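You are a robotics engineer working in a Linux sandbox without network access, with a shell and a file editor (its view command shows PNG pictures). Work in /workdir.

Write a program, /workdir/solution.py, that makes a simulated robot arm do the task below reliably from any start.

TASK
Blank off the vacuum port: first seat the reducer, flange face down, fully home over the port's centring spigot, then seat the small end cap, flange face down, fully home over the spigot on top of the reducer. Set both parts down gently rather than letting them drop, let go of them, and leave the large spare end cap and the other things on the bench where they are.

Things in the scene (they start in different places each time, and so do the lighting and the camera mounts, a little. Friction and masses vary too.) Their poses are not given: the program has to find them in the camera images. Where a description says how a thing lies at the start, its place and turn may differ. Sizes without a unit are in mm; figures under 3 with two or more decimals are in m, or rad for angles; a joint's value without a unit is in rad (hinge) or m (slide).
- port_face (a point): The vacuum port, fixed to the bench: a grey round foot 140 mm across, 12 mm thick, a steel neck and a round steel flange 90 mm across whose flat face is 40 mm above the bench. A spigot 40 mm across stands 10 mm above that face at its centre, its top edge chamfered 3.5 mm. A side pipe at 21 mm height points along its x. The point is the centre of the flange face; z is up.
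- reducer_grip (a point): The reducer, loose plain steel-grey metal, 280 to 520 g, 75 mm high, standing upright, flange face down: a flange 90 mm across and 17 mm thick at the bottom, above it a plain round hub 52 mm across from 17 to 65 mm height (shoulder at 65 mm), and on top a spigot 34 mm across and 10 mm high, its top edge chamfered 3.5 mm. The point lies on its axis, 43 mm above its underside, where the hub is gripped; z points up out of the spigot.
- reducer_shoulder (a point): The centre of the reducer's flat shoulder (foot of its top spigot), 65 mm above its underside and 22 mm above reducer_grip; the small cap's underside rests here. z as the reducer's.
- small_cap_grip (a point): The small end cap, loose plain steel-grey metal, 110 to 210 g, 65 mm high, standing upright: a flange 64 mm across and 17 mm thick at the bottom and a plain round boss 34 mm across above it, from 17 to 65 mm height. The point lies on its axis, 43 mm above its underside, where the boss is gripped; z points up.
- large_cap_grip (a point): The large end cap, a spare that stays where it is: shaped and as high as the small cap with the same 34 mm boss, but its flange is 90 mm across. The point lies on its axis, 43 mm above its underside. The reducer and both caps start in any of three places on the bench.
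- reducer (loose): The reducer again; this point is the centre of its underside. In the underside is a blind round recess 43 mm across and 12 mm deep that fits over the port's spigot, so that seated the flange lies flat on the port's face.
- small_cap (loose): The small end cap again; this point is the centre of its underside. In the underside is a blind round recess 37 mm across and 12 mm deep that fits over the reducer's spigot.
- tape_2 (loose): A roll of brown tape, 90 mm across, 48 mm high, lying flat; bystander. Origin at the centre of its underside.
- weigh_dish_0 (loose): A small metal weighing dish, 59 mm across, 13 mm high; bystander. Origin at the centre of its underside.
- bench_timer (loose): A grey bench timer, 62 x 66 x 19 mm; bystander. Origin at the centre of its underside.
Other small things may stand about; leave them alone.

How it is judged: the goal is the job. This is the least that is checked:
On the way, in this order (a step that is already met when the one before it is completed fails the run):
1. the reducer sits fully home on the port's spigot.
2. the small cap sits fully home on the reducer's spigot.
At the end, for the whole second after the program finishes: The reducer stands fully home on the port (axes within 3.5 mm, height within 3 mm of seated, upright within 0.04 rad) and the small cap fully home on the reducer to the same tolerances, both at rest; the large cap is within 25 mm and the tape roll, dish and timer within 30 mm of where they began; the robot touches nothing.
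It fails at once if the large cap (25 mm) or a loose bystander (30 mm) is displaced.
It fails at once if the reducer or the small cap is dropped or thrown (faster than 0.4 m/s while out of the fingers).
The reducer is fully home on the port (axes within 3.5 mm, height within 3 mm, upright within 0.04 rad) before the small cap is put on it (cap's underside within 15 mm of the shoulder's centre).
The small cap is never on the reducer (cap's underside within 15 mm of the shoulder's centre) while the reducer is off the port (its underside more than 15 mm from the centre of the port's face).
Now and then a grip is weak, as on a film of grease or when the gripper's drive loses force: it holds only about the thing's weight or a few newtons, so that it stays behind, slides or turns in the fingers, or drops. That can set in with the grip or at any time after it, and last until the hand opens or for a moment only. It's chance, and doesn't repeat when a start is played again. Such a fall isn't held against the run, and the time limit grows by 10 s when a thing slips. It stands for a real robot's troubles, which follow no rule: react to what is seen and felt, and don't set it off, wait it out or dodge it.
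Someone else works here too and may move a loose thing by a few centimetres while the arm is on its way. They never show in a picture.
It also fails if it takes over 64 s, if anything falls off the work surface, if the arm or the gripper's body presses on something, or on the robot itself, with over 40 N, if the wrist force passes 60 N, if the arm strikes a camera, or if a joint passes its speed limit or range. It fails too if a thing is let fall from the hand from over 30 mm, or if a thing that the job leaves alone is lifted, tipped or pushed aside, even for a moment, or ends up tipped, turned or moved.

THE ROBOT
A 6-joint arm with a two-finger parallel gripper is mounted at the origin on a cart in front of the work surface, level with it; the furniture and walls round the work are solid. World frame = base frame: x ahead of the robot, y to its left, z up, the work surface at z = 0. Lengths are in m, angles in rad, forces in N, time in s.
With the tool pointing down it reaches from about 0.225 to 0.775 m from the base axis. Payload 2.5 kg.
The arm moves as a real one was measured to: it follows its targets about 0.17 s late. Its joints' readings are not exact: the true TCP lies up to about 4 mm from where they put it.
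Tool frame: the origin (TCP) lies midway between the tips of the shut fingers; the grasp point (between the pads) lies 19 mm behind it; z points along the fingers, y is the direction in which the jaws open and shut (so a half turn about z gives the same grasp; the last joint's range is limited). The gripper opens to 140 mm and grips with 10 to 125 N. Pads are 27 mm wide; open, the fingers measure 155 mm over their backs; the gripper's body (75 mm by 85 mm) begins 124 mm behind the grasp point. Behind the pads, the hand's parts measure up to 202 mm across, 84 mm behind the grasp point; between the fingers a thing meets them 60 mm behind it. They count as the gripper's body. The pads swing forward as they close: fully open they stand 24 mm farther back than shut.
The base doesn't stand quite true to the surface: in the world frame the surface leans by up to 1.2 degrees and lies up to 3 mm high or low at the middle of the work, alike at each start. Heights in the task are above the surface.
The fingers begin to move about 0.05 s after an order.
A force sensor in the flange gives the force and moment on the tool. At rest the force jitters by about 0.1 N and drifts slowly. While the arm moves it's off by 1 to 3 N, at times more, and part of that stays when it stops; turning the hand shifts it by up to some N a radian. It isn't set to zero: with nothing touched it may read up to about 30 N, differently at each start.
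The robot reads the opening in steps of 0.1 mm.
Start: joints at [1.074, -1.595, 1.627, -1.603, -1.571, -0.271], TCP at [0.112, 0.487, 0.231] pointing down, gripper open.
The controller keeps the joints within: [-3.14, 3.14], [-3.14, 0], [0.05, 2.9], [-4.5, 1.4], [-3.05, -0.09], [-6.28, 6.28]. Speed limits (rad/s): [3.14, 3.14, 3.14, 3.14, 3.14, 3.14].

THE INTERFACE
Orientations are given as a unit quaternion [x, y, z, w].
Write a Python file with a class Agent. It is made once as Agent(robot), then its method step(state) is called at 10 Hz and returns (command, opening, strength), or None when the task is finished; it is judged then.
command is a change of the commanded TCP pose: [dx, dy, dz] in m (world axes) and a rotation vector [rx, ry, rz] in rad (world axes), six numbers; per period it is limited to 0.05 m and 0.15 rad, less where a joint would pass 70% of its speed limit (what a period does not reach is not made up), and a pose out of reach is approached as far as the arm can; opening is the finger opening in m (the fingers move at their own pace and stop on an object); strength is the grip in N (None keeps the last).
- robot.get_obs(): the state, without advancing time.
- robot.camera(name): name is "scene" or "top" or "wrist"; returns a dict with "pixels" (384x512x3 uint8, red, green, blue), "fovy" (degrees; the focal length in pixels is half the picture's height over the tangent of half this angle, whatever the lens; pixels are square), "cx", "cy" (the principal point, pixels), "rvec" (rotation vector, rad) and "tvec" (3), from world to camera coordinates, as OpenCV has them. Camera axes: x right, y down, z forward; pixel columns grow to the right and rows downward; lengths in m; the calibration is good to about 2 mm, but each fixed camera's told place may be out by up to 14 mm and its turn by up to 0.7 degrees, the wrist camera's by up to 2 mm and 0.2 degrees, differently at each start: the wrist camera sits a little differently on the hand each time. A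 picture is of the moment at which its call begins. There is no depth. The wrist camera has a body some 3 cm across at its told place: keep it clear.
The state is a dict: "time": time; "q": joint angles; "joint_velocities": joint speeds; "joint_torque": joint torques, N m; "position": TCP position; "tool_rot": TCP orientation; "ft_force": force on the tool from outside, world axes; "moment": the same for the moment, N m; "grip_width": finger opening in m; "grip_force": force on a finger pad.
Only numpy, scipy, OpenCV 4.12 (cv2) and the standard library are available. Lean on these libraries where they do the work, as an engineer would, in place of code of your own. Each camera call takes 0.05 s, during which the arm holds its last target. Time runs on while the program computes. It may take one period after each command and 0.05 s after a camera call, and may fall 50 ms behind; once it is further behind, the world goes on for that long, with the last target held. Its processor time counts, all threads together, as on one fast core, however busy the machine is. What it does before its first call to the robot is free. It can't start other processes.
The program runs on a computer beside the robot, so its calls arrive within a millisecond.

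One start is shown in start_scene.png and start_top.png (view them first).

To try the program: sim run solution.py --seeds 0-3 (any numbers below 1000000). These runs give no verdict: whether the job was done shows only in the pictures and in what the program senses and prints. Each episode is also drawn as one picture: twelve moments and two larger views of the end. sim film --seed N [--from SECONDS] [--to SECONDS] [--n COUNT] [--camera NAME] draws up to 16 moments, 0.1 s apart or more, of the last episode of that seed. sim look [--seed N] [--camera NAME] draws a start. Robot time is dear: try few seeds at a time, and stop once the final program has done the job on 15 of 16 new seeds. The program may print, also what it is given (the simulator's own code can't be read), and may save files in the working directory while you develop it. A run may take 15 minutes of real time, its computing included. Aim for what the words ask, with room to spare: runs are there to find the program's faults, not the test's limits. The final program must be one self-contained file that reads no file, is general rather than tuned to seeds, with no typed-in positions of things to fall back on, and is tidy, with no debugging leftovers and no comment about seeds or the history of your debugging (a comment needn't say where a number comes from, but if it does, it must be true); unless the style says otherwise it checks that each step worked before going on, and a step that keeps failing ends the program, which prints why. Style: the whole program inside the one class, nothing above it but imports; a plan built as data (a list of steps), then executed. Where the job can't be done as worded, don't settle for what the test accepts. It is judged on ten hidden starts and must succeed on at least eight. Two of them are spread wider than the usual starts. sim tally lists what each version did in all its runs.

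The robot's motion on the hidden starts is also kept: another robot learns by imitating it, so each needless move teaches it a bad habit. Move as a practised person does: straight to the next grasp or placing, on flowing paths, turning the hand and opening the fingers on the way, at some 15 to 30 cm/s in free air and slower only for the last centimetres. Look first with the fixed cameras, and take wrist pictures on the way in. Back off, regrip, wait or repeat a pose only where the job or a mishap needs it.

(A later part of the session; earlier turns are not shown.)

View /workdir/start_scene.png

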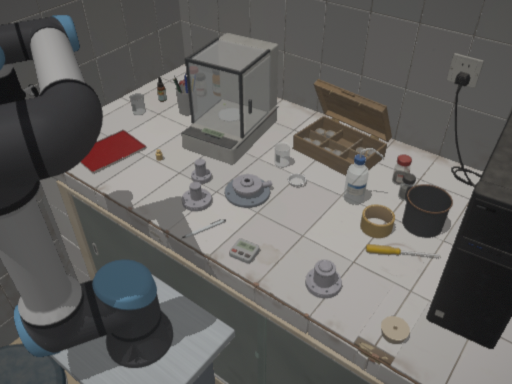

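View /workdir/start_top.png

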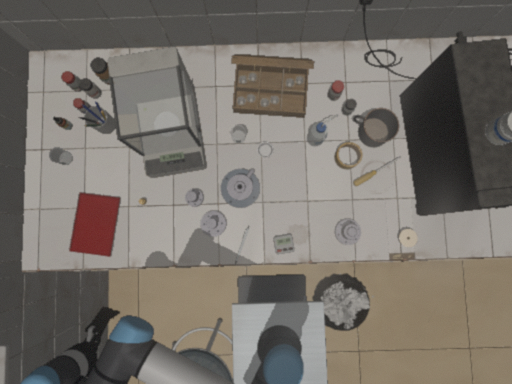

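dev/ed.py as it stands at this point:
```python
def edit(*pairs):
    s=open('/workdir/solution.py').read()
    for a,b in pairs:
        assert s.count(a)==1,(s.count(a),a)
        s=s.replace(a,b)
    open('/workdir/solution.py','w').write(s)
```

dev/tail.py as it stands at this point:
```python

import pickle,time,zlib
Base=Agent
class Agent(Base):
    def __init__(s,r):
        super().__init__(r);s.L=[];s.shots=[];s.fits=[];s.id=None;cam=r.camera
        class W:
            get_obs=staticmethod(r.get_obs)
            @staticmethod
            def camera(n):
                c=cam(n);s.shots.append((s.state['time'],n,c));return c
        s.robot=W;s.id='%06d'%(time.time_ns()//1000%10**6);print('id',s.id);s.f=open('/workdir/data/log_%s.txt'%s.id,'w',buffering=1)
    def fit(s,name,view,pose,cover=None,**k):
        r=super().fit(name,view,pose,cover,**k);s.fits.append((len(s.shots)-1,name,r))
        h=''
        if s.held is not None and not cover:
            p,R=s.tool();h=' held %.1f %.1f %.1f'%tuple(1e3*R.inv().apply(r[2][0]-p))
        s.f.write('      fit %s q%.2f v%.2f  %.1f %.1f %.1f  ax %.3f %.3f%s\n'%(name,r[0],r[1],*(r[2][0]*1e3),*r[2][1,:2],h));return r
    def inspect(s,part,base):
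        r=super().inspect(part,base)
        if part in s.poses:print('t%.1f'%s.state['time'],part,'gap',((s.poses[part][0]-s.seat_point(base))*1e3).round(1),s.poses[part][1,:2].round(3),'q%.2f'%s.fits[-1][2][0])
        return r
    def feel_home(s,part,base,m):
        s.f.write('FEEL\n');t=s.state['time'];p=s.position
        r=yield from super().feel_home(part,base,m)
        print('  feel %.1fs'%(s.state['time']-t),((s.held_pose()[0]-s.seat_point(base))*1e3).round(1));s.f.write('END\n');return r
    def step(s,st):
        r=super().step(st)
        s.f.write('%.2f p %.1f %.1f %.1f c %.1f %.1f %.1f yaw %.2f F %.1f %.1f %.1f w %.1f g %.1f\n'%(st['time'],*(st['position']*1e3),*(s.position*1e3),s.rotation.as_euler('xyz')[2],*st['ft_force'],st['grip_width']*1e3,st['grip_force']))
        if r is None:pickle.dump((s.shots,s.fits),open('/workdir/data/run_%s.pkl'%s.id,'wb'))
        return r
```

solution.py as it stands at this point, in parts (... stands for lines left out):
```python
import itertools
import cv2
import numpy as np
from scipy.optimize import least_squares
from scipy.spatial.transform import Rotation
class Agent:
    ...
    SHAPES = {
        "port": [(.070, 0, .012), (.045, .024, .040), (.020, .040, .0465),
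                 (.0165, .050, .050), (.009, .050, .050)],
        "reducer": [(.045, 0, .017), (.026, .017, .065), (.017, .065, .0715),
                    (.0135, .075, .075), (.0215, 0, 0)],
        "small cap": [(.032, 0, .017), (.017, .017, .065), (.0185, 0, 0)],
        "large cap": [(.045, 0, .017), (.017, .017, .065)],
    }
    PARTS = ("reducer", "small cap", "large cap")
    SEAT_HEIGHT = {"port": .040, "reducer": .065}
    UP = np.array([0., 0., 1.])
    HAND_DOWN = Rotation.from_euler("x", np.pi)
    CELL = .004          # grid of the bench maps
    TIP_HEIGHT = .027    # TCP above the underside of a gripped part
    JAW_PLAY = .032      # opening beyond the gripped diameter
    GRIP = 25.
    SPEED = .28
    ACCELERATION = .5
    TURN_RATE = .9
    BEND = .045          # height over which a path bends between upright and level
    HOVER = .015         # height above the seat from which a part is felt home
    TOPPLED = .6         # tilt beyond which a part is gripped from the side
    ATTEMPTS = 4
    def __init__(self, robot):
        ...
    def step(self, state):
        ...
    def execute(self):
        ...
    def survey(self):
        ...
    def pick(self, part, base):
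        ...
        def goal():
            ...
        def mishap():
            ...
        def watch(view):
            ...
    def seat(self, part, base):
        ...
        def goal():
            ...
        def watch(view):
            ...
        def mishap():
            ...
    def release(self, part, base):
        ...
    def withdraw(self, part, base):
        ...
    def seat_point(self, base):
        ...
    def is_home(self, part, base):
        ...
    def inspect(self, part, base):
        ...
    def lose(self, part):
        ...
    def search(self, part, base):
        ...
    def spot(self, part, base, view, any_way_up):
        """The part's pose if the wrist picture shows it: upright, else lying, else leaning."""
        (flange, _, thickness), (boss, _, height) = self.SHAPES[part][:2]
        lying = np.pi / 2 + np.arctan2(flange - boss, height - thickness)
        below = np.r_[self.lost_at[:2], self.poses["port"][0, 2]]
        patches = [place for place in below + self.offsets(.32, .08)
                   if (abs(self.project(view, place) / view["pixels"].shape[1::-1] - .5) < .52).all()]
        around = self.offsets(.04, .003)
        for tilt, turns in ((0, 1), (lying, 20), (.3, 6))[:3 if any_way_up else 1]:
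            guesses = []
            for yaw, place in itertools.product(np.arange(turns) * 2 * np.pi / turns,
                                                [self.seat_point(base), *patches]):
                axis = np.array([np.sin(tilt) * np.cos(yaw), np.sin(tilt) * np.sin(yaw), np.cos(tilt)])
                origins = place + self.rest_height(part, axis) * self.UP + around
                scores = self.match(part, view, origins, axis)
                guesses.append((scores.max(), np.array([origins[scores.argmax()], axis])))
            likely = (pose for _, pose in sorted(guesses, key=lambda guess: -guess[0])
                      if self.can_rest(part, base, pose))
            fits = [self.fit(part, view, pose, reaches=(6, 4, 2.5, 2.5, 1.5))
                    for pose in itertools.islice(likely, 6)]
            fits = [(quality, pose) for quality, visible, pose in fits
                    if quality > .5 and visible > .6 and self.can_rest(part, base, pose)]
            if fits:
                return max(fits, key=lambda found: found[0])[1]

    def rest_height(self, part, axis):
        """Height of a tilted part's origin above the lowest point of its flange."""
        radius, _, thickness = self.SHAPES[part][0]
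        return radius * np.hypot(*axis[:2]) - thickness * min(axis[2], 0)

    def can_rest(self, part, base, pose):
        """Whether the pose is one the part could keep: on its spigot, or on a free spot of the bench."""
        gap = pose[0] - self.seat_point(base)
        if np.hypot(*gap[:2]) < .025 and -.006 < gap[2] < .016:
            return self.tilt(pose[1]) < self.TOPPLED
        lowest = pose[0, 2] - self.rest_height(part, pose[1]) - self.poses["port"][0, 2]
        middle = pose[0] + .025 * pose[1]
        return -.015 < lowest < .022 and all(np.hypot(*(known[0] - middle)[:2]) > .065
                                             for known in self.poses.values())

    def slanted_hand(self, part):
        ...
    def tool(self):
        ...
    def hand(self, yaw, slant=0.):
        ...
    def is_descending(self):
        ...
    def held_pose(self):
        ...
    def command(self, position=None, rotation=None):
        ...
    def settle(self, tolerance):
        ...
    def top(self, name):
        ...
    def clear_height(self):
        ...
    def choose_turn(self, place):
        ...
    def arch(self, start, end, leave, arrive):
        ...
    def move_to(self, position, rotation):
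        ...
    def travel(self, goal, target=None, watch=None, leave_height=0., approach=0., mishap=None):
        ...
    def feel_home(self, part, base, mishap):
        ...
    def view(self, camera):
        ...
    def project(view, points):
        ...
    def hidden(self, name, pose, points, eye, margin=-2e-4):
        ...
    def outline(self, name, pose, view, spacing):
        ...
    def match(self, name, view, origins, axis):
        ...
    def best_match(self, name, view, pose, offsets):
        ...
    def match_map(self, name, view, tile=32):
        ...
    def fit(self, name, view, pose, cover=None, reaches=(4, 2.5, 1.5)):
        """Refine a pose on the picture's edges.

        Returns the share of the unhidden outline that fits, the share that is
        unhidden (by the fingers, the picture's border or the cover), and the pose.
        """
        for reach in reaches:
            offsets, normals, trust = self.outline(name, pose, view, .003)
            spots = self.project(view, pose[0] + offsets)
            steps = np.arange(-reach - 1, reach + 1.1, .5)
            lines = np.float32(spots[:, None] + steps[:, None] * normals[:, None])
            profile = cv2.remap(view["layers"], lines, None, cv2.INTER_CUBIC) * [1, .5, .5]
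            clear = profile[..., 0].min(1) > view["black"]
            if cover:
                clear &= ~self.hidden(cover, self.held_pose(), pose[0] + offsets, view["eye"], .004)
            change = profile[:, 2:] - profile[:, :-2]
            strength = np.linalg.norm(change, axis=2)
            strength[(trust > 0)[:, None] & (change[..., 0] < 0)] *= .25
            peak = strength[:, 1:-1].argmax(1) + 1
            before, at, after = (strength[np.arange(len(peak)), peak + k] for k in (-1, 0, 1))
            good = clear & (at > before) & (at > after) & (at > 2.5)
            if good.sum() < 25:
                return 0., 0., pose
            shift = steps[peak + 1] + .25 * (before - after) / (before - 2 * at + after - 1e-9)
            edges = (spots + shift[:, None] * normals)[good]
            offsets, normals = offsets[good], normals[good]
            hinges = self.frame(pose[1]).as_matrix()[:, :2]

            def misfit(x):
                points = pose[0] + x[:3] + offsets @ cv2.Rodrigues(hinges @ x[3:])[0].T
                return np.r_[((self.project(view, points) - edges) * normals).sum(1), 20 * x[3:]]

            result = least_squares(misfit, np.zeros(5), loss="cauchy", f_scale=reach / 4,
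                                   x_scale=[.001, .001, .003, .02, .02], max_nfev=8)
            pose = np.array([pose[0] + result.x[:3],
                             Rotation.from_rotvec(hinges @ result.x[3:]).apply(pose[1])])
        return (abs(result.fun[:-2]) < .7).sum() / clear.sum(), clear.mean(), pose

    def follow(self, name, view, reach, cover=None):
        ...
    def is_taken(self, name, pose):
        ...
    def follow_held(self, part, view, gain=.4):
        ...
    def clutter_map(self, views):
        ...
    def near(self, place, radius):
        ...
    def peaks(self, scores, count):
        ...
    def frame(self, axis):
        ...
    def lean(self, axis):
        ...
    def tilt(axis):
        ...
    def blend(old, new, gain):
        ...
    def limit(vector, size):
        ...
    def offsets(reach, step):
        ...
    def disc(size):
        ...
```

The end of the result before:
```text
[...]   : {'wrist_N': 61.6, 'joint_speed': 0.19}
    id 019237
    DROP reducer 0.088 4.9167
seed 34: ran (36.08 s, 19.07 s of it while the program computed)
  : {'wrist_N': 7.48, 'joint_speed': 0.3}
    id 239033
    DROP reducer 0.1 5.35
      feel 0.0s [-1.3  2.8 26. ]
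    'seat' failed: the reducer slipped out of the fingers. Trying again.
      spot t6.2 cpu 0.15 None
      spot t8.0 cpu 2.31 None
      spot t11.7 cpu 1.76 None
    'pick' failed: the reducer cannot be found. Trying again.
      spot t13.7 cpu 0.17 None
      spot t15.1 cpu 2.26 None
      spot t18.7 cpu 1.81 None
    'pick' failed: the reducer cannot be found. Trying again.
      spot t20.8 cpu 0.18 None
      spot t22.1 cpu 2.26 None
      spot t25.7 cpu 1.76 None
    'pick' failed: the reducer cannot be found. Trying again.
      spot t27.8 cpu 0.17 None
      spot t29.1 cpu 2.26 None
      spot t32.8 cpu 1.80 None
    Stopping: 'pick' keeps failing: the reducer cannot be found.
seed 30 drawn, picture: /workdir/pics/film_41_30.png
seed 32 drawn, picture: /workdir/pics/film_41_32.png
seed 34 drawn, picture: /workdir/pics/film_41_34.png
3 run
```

```bash
cd /workdir; sim film --seed 30 --from 11 --to 38.7 --n 16;  sim film --seed 32 --from 4.9 --to 5.25 --n 4 --camera wrist; tail -14 data/log_019237.txt; awk '/^7.8/,/^13/' data/log_239033.txt | grep fit
```

View /workdir/pics/part_2_30.png

View /workdir/pics/part_3_32.png

View /workdir/pics/film_41_34.png

```text
picture: /workdir/pics/part_2_30.png
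picture: /workdir/pics/part_3_32.png
      fit port q0.42 v0.80  548.8 89.6 -8.6  ax -0.004 -0.029
4.62 p 499.0 255.1 110.0 c 524.8 166.8 112.6 yaw 0.58 F 0.7 1.1 -0.1 w 50.1 g 25.2
      fit reducer q0.86 v0.80  510.0 216.4 84.6  ax -0.006 -0.001 held 0.1 -0.8 25.2
      fit reducer q0.86 v0.80  510.0 216.4 84.6  ax -0.006 -0.001 held 0.1 -0.8 25.2
      fit port q0.40 v0.80  550.1 86.8 -15.1  ax -0.029 0.050
4.77 p 510.5 215.7 109.8 c 535.1 132.6 110.7 yaw 0.50 F 1.5 0.5 -0.4 w 50.1 g 25.3
      fit reducer q0.85 v0.81  522.1 177.2 86.2  ax -0.008 0.001 held 0.1 -0.7 25.2
      fit reducer q0.85 v0.81  522.1 177.2 86.2  ax -0.008 0.001 held 0.1 -0.7 25.2
      fit port q0.47 v0.68  549.8 92.8 -6.1  ax -0.001 -0.073
4.92 p 522.4 176.5 111.4 c 543.7 109.3 107.9 yaw 0.43 F 1.6 -0.3 1.1 w 50.1 g 25.2
      fit reducer q0.64 v0.85  532.6 142.3 82.8  ax -0.001 0.008 held -0.1 -0.7 27.9
      fit reducer q0.62 v0.86  532.5 142.4 82.3  ax -0.003 0.007 held -0.1 -0.7 28.4
      fit port q0.56 v0.54  550.3 95.1 -2.7  ax 0.007 -0.055
5.07 p 533.0 141.8 110.7 c 548.7 94.6 95.2 yaw 0.40 F 0.8 -1.2 5.0 w 54.8 g 0.0
      fit port q0.84 v0.98  574.9 -50.1 -5.1  ax -0.010 -0.010
      fit reducer q0.57 v1.00  575.2 -53.4 13.4  ax -0.034 0.170
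      fit reducer q0.33 v1.00  637.2 -252.6 29.8  ax -0.025 0.082
      fit reducer q0.26 v0.94  732.0 -150.6 21.1  ax -0.032 0.027
      fit reducer q0.28 v1.00  737.0 -178.1 -38.2  ax 0.095 -0.077
      fit reducer q0.16 v1.00  464.7 -65.0 6.5  ax -0.011 -0.135
      fit reducer q0.21 v0.86  551.3 162.8 -11.4  ax 0.004 0.044
      fit reducer q0.55 v1.00  634.9 -235.3 64.5  ax -0.135 -0.705
      fit reducer q0.55 v1.00  628.9 -236.7 64.4  ax 0.507 -0.546
      fit reducer q0.46 v1.00  628.1 -235.2 65.6  ax 0.582 -0.572
      fit reducer q0.40 v1.00  625.2 -236.2 62.6  ax 0.634 -0.581
      fit reducer q0.41 v1.00  635.7 -231.2 64.7  ax -0.106 -0.868
      fit reducer q0.58 v1.00  635.0 -235.2 64.6  ax -0.147 -0.708
      fit reducer q0.51 v1.00  575.7 -53.9 14.3  ax -0.076 0.221
      fit reducer q0.38 v0.98  631.9 -243.8 51.5  ax 0.192 0.322
      fit reducer q0.25 v1.00  552.6 -65.1 25.2  ax 0.262 0.348
      fit reducer q0.32 v1.00  641.6 -251.0 31.4  ax -0.375 0.041
      fit reducer q0.37 v0.99  633.0 -252.8 32.4  ax 0.243 0.213
      fit reducer q0.36 v1.00  647.5 -286.7 -58.7  ax 0.007 0.281
      fit port q0.75 v0.94  575.3 -50.0 -4.8  ax 0.005 -0.001
      fit reducer q0.33 v0.63  294.0 -105.0 69.0  ax 0.180 0.154
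      fit reducer q0.00 v0.00  244.7 -188.5 -4.8  ax 0.000 0.000
      fit reducer q0.18 v1.00  325.9 84.8 -20.6  ax -0.070 0.238
      fit reducer q0.39 v0.59  222.6 32.0 -36.4  ax 0.302 -0.169
      fit reducer q0.26 v0.89  228.2 95.9 -51.8  ax -0.091 0.031
      fit reducer q0.26 v0.87  357.8 -99.1 -34.2  ax -0.036 0.041
      fit reducer q0.31 v1.00  313.6 12.9 73.8  ax 0.939 0.005
      fit reducer q0.45 v1.00  284.2 240.4 -6.1  ax 0.938 -0.001
      fit reducer q0.31 v0.99  302.4 82.5 45.6  ax 0.931 -0.012
      fit reducer q0.00 v0.00  229.7 -227.5 43.3  ax -0.287 0.884
      fit reducer q0.43 v1.00  280.4 -1.9 -13.6  ax 0.937 0.040
      fit reducer q0.53 v0.78  320.9 -82.8 97.2  ax 0.937 -0.037
      fit reducer q0.26 v1.00  561.1 -70.3 33.0  ax -0.058 0.403
      fit reducer q0.29 v1.00  576.4 -50.6 48.1  ax -0.371 0.161
      fit reducer q0.22 v0.99  571.7 -45.8 23.3  ax 0.153 -0.290
      fit reducer q0.32 v0.66  288.5 -105.9 58.1  ax 0.221 0.103
      fit reducer q0.34 v0.59  300.0 -111.9 23.9  ax -0.289 0.080
      fit reducer q0.21 v1.00  201.2 149.9 1.0  ax 0.328 0.064
      fit port q0.77 v0.92  575.4 -50.0 -4.6  ax 0.004 -0.002
      fit reducer q0.32 v0.65  293.0 -107.8 53.6  ax -0.026 0.131
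      fit reducer q0.20 v1.00  326.6 85.5 -27.6  ax -0.136 0.258
      fit reducer q0.19 v0.98  217.3 147.8 2.5  ax -0.050 -0.002
      fit reducer q0.27 v0.88  347.8 -104.2 -65.7  ax -0.017 0.031
      fit reducer q0.23 v1.00  335.5 71.5 -36.9  ax -0.357 -0.084
      fit reducer q0.13 v1.00  537.7 -184.6 41.0  ax -0.140 -0.056
```

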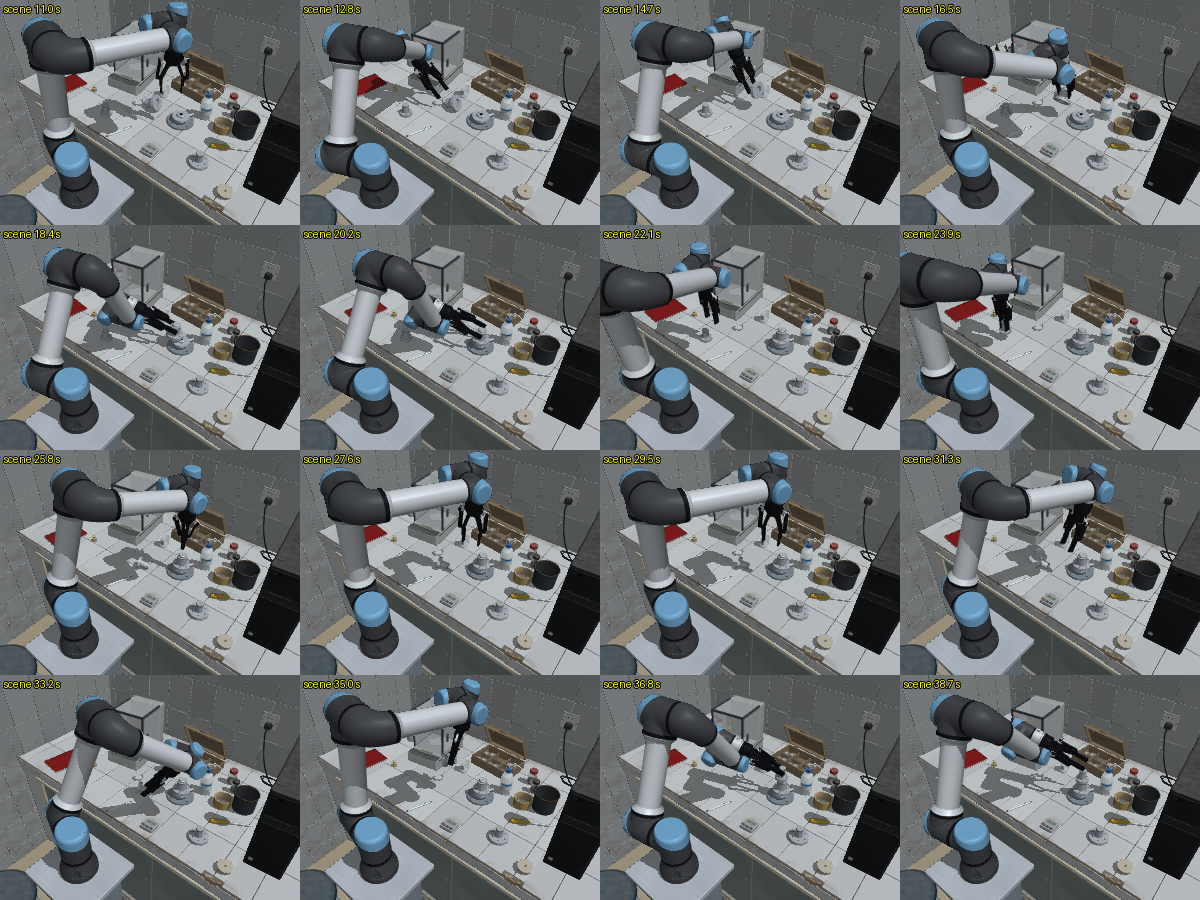

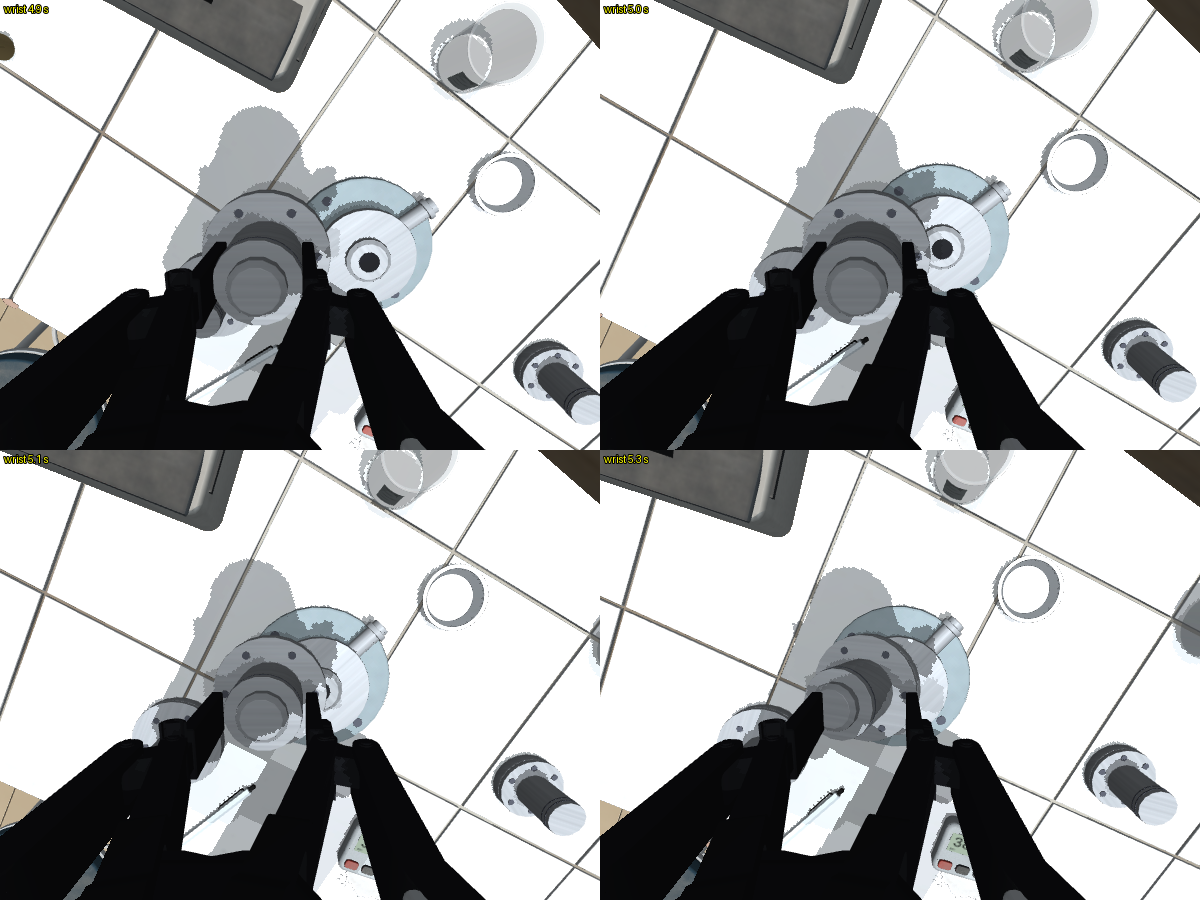

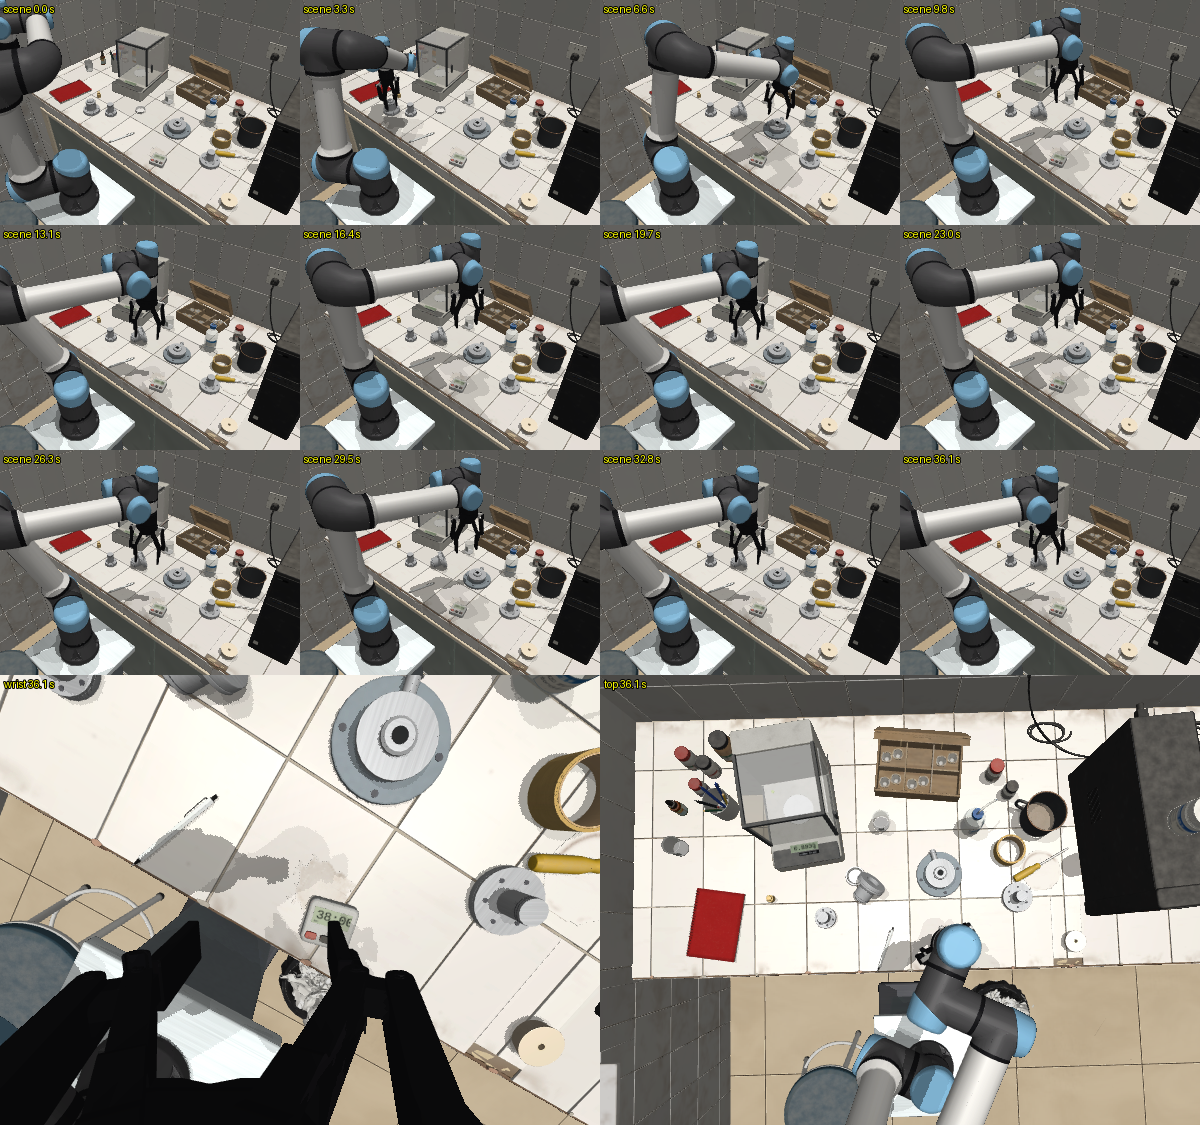

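```bash
cd /workdir/dev; sed -i 's/if r is None:pickle.dump/if r is None and len(s.shots)<70:pickle.dump/' tail.py; rm -f ../data/run_019827.pkl; python3 - <<'E'
from ed import edit
s=open('../solution.py').read()
sec=lambda a,b:s[s.index(a):s.index(b)]
edit(
(sec("            likely = (pose","    def rest_height"),'''            tried, fits = [], []
            for _, pose in sorted(guesses, key=lambda guess: -guess[0]):
                repeats = sum(np.linalg.norm(pose[0] - other) < .05 for other in tried)
                if len(tried) < 16 and repeats < 3 and self.is_plausible(part, base, view, pose):
                    tried.append(pose[0])
                    quality, visible, pose = self.fit(part, view, pose, reaches=(6, 4, 2.5, 2.5, 1.5))
                    if quality > .5 and visible > .6 and self.is_plausible(part, base, view, pose):
                        fits.append((quality, pose))
                        if quality > .7:
                            break
            if fits:
                return max(fits, key=lambda found: found[0])[1]

'''),
('''    def can_rest(self, part, base, pose):
        """Whether the pose is one the part could keep: on its spigot, or on a free spot of the bench."""
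''','''    def is_plausible(self, part, base, view, pose):
        """Whether the pose covers something grey and rests on the spigot or a free spot of the bench."""
        spots = self.project(view, pose[0] + .8 * self.outline(part, pose, view, .01)[0])
        colours = cv2.remap(view["pixels"], np.float32(spots[None]), None, cv2.INTER_NEAREST)[0]
        if np.mean(np.ptp(colours, axis=1) > 8 + .25 * colours.max(1)) > .25:
            return False
'''),
("            hinges = self.frame(pose[1]).as_matrix()[:, :2]\n","            hinges = self.frame(pose[1]).as_matrix()[:, :2] * (name in self.PARTS)   # the port cannot tilt\n"),
)
E
cat > t8.py <<'E'
import sys,pickle,glob,time;sys.path.insert(0,'..')
from solution import *
ims=[]
for f in sorted(glob.glob('../data/spot*'))[:6]:
    a=Agent(None);part,base,v,a.poses,a.lost_at=pickle.load(open(f,'rb'));t=time.time();p=a.spot(part,base,v,True)
    print(f,part,round(time.time()-t,1),None if p is None else (p.round(3).tolist(),a.fit(part,v,p)[:2]));I=v['pixels'][...,::-1].copy()
    if p is not None:
        for q in a.project(v,p[0]+a.outline(part,p,v,.006)[0]):cv2.circle(I,tuple(q.round().astype(int).tolist()),0,(0,0,255))
    ims.append(I)
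cv2.imwrite('o.png',np.vstack([np.hstack(ims[:3]),np.hstack(ims[3:])]))
D=[]
for f in sorted(glob.glob('../data/run*')):
    shots,fits=pickle.load(open(f,'rb'));d=[]
    for i,n,r in fits:
        if n=='port' and r[0]>.4 and r[1]>.75:
            class Rb:get_obs=lambda:{};camera=lambda n:shots[i][2]
            d.append((Agent(Rb).view('wrist'),np.array([r[2][0],a.UP])))
    D.append(d[-6:])
for z in(.012,.018,.021,.024,.026,.028,.030,.032):
    a.SHAPES['port'][1]=(.045,z,.04);print(z,[round(np.mean([a.fit('port',v,p)[0] for v,p in d]).item(),2) for d in D if d])
E
python3 t8.py
```

View /workdir/dev/o.png

```text
../data/spot_019827_08.pkl reducer 2.0 ([[0.612, 0.084, 0.042], [-0.208, 0.912, -0.355]], (np.float64(0.7662337662337663), np.float64(1.0)))
../data/spot_019827_27.pkl small cap 1.4 ([[0.498, 0.126, 0.03], [0.397, -0.868, -0.299]], (np.float64(0.7747252747252747), np.float64(1.0)))
../data/spot_019827_28.pkl small cap 1.3 ([[0.499, 0.126, 0.032], [0.395, -0.869, -0.298]], (np.float64(0.7472527472527473), np.float64(1.0)))
../data/spot_239033_08.pkl reducer 1.9 ([[0.554, 0.153, 0.042], [-0.698, 0.612, -0.373]], (np.float64(0.6984126984126984), np.float64(0.8111587982832618)))
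../data/spot_239033_11.pkl reducer 2.4 None
../data/spot_239033_15.pkl reducer 2.1 ([[0.553, 0.153, 0.041], [-0.696, 0.615, -0.37]], (np.float64(0.6936416184971098), np.float64(0.7361702127659574)))
0.012 [0.76, 0.47, 0.74, 0.73, 0.71, 0.68, 0.67, 0.6]
0.018 [0.77, 0.46, 0.74, 0.74, 0.72, 0.69, 0.68, 0.61]
0.021 [0.77, 0.46, 0.75, 0.73, 0.73, 0.69, 0.7, 0.62]
0.024 [0.77, 0.47, 0.74, 0.74, 0.74, 0.7, 0.7, 0.63]
0.026 [0.76, 0.47, 0.75, 0.74, 0.74, 0.71, 0.71, 0.64]
0.028 [0.75, 0.47, 0.74, 0.75, 0.75, 0.72, 0.71, 0.63]
0.03 [0.76, 0.47, 0.74, 0.77, 0.76, 0.72, 0.7, 0.62]
0.032 [0.76, 0.47, 0.75, 0.76, 0.74, 0.7, 0.68, 0.6]
```

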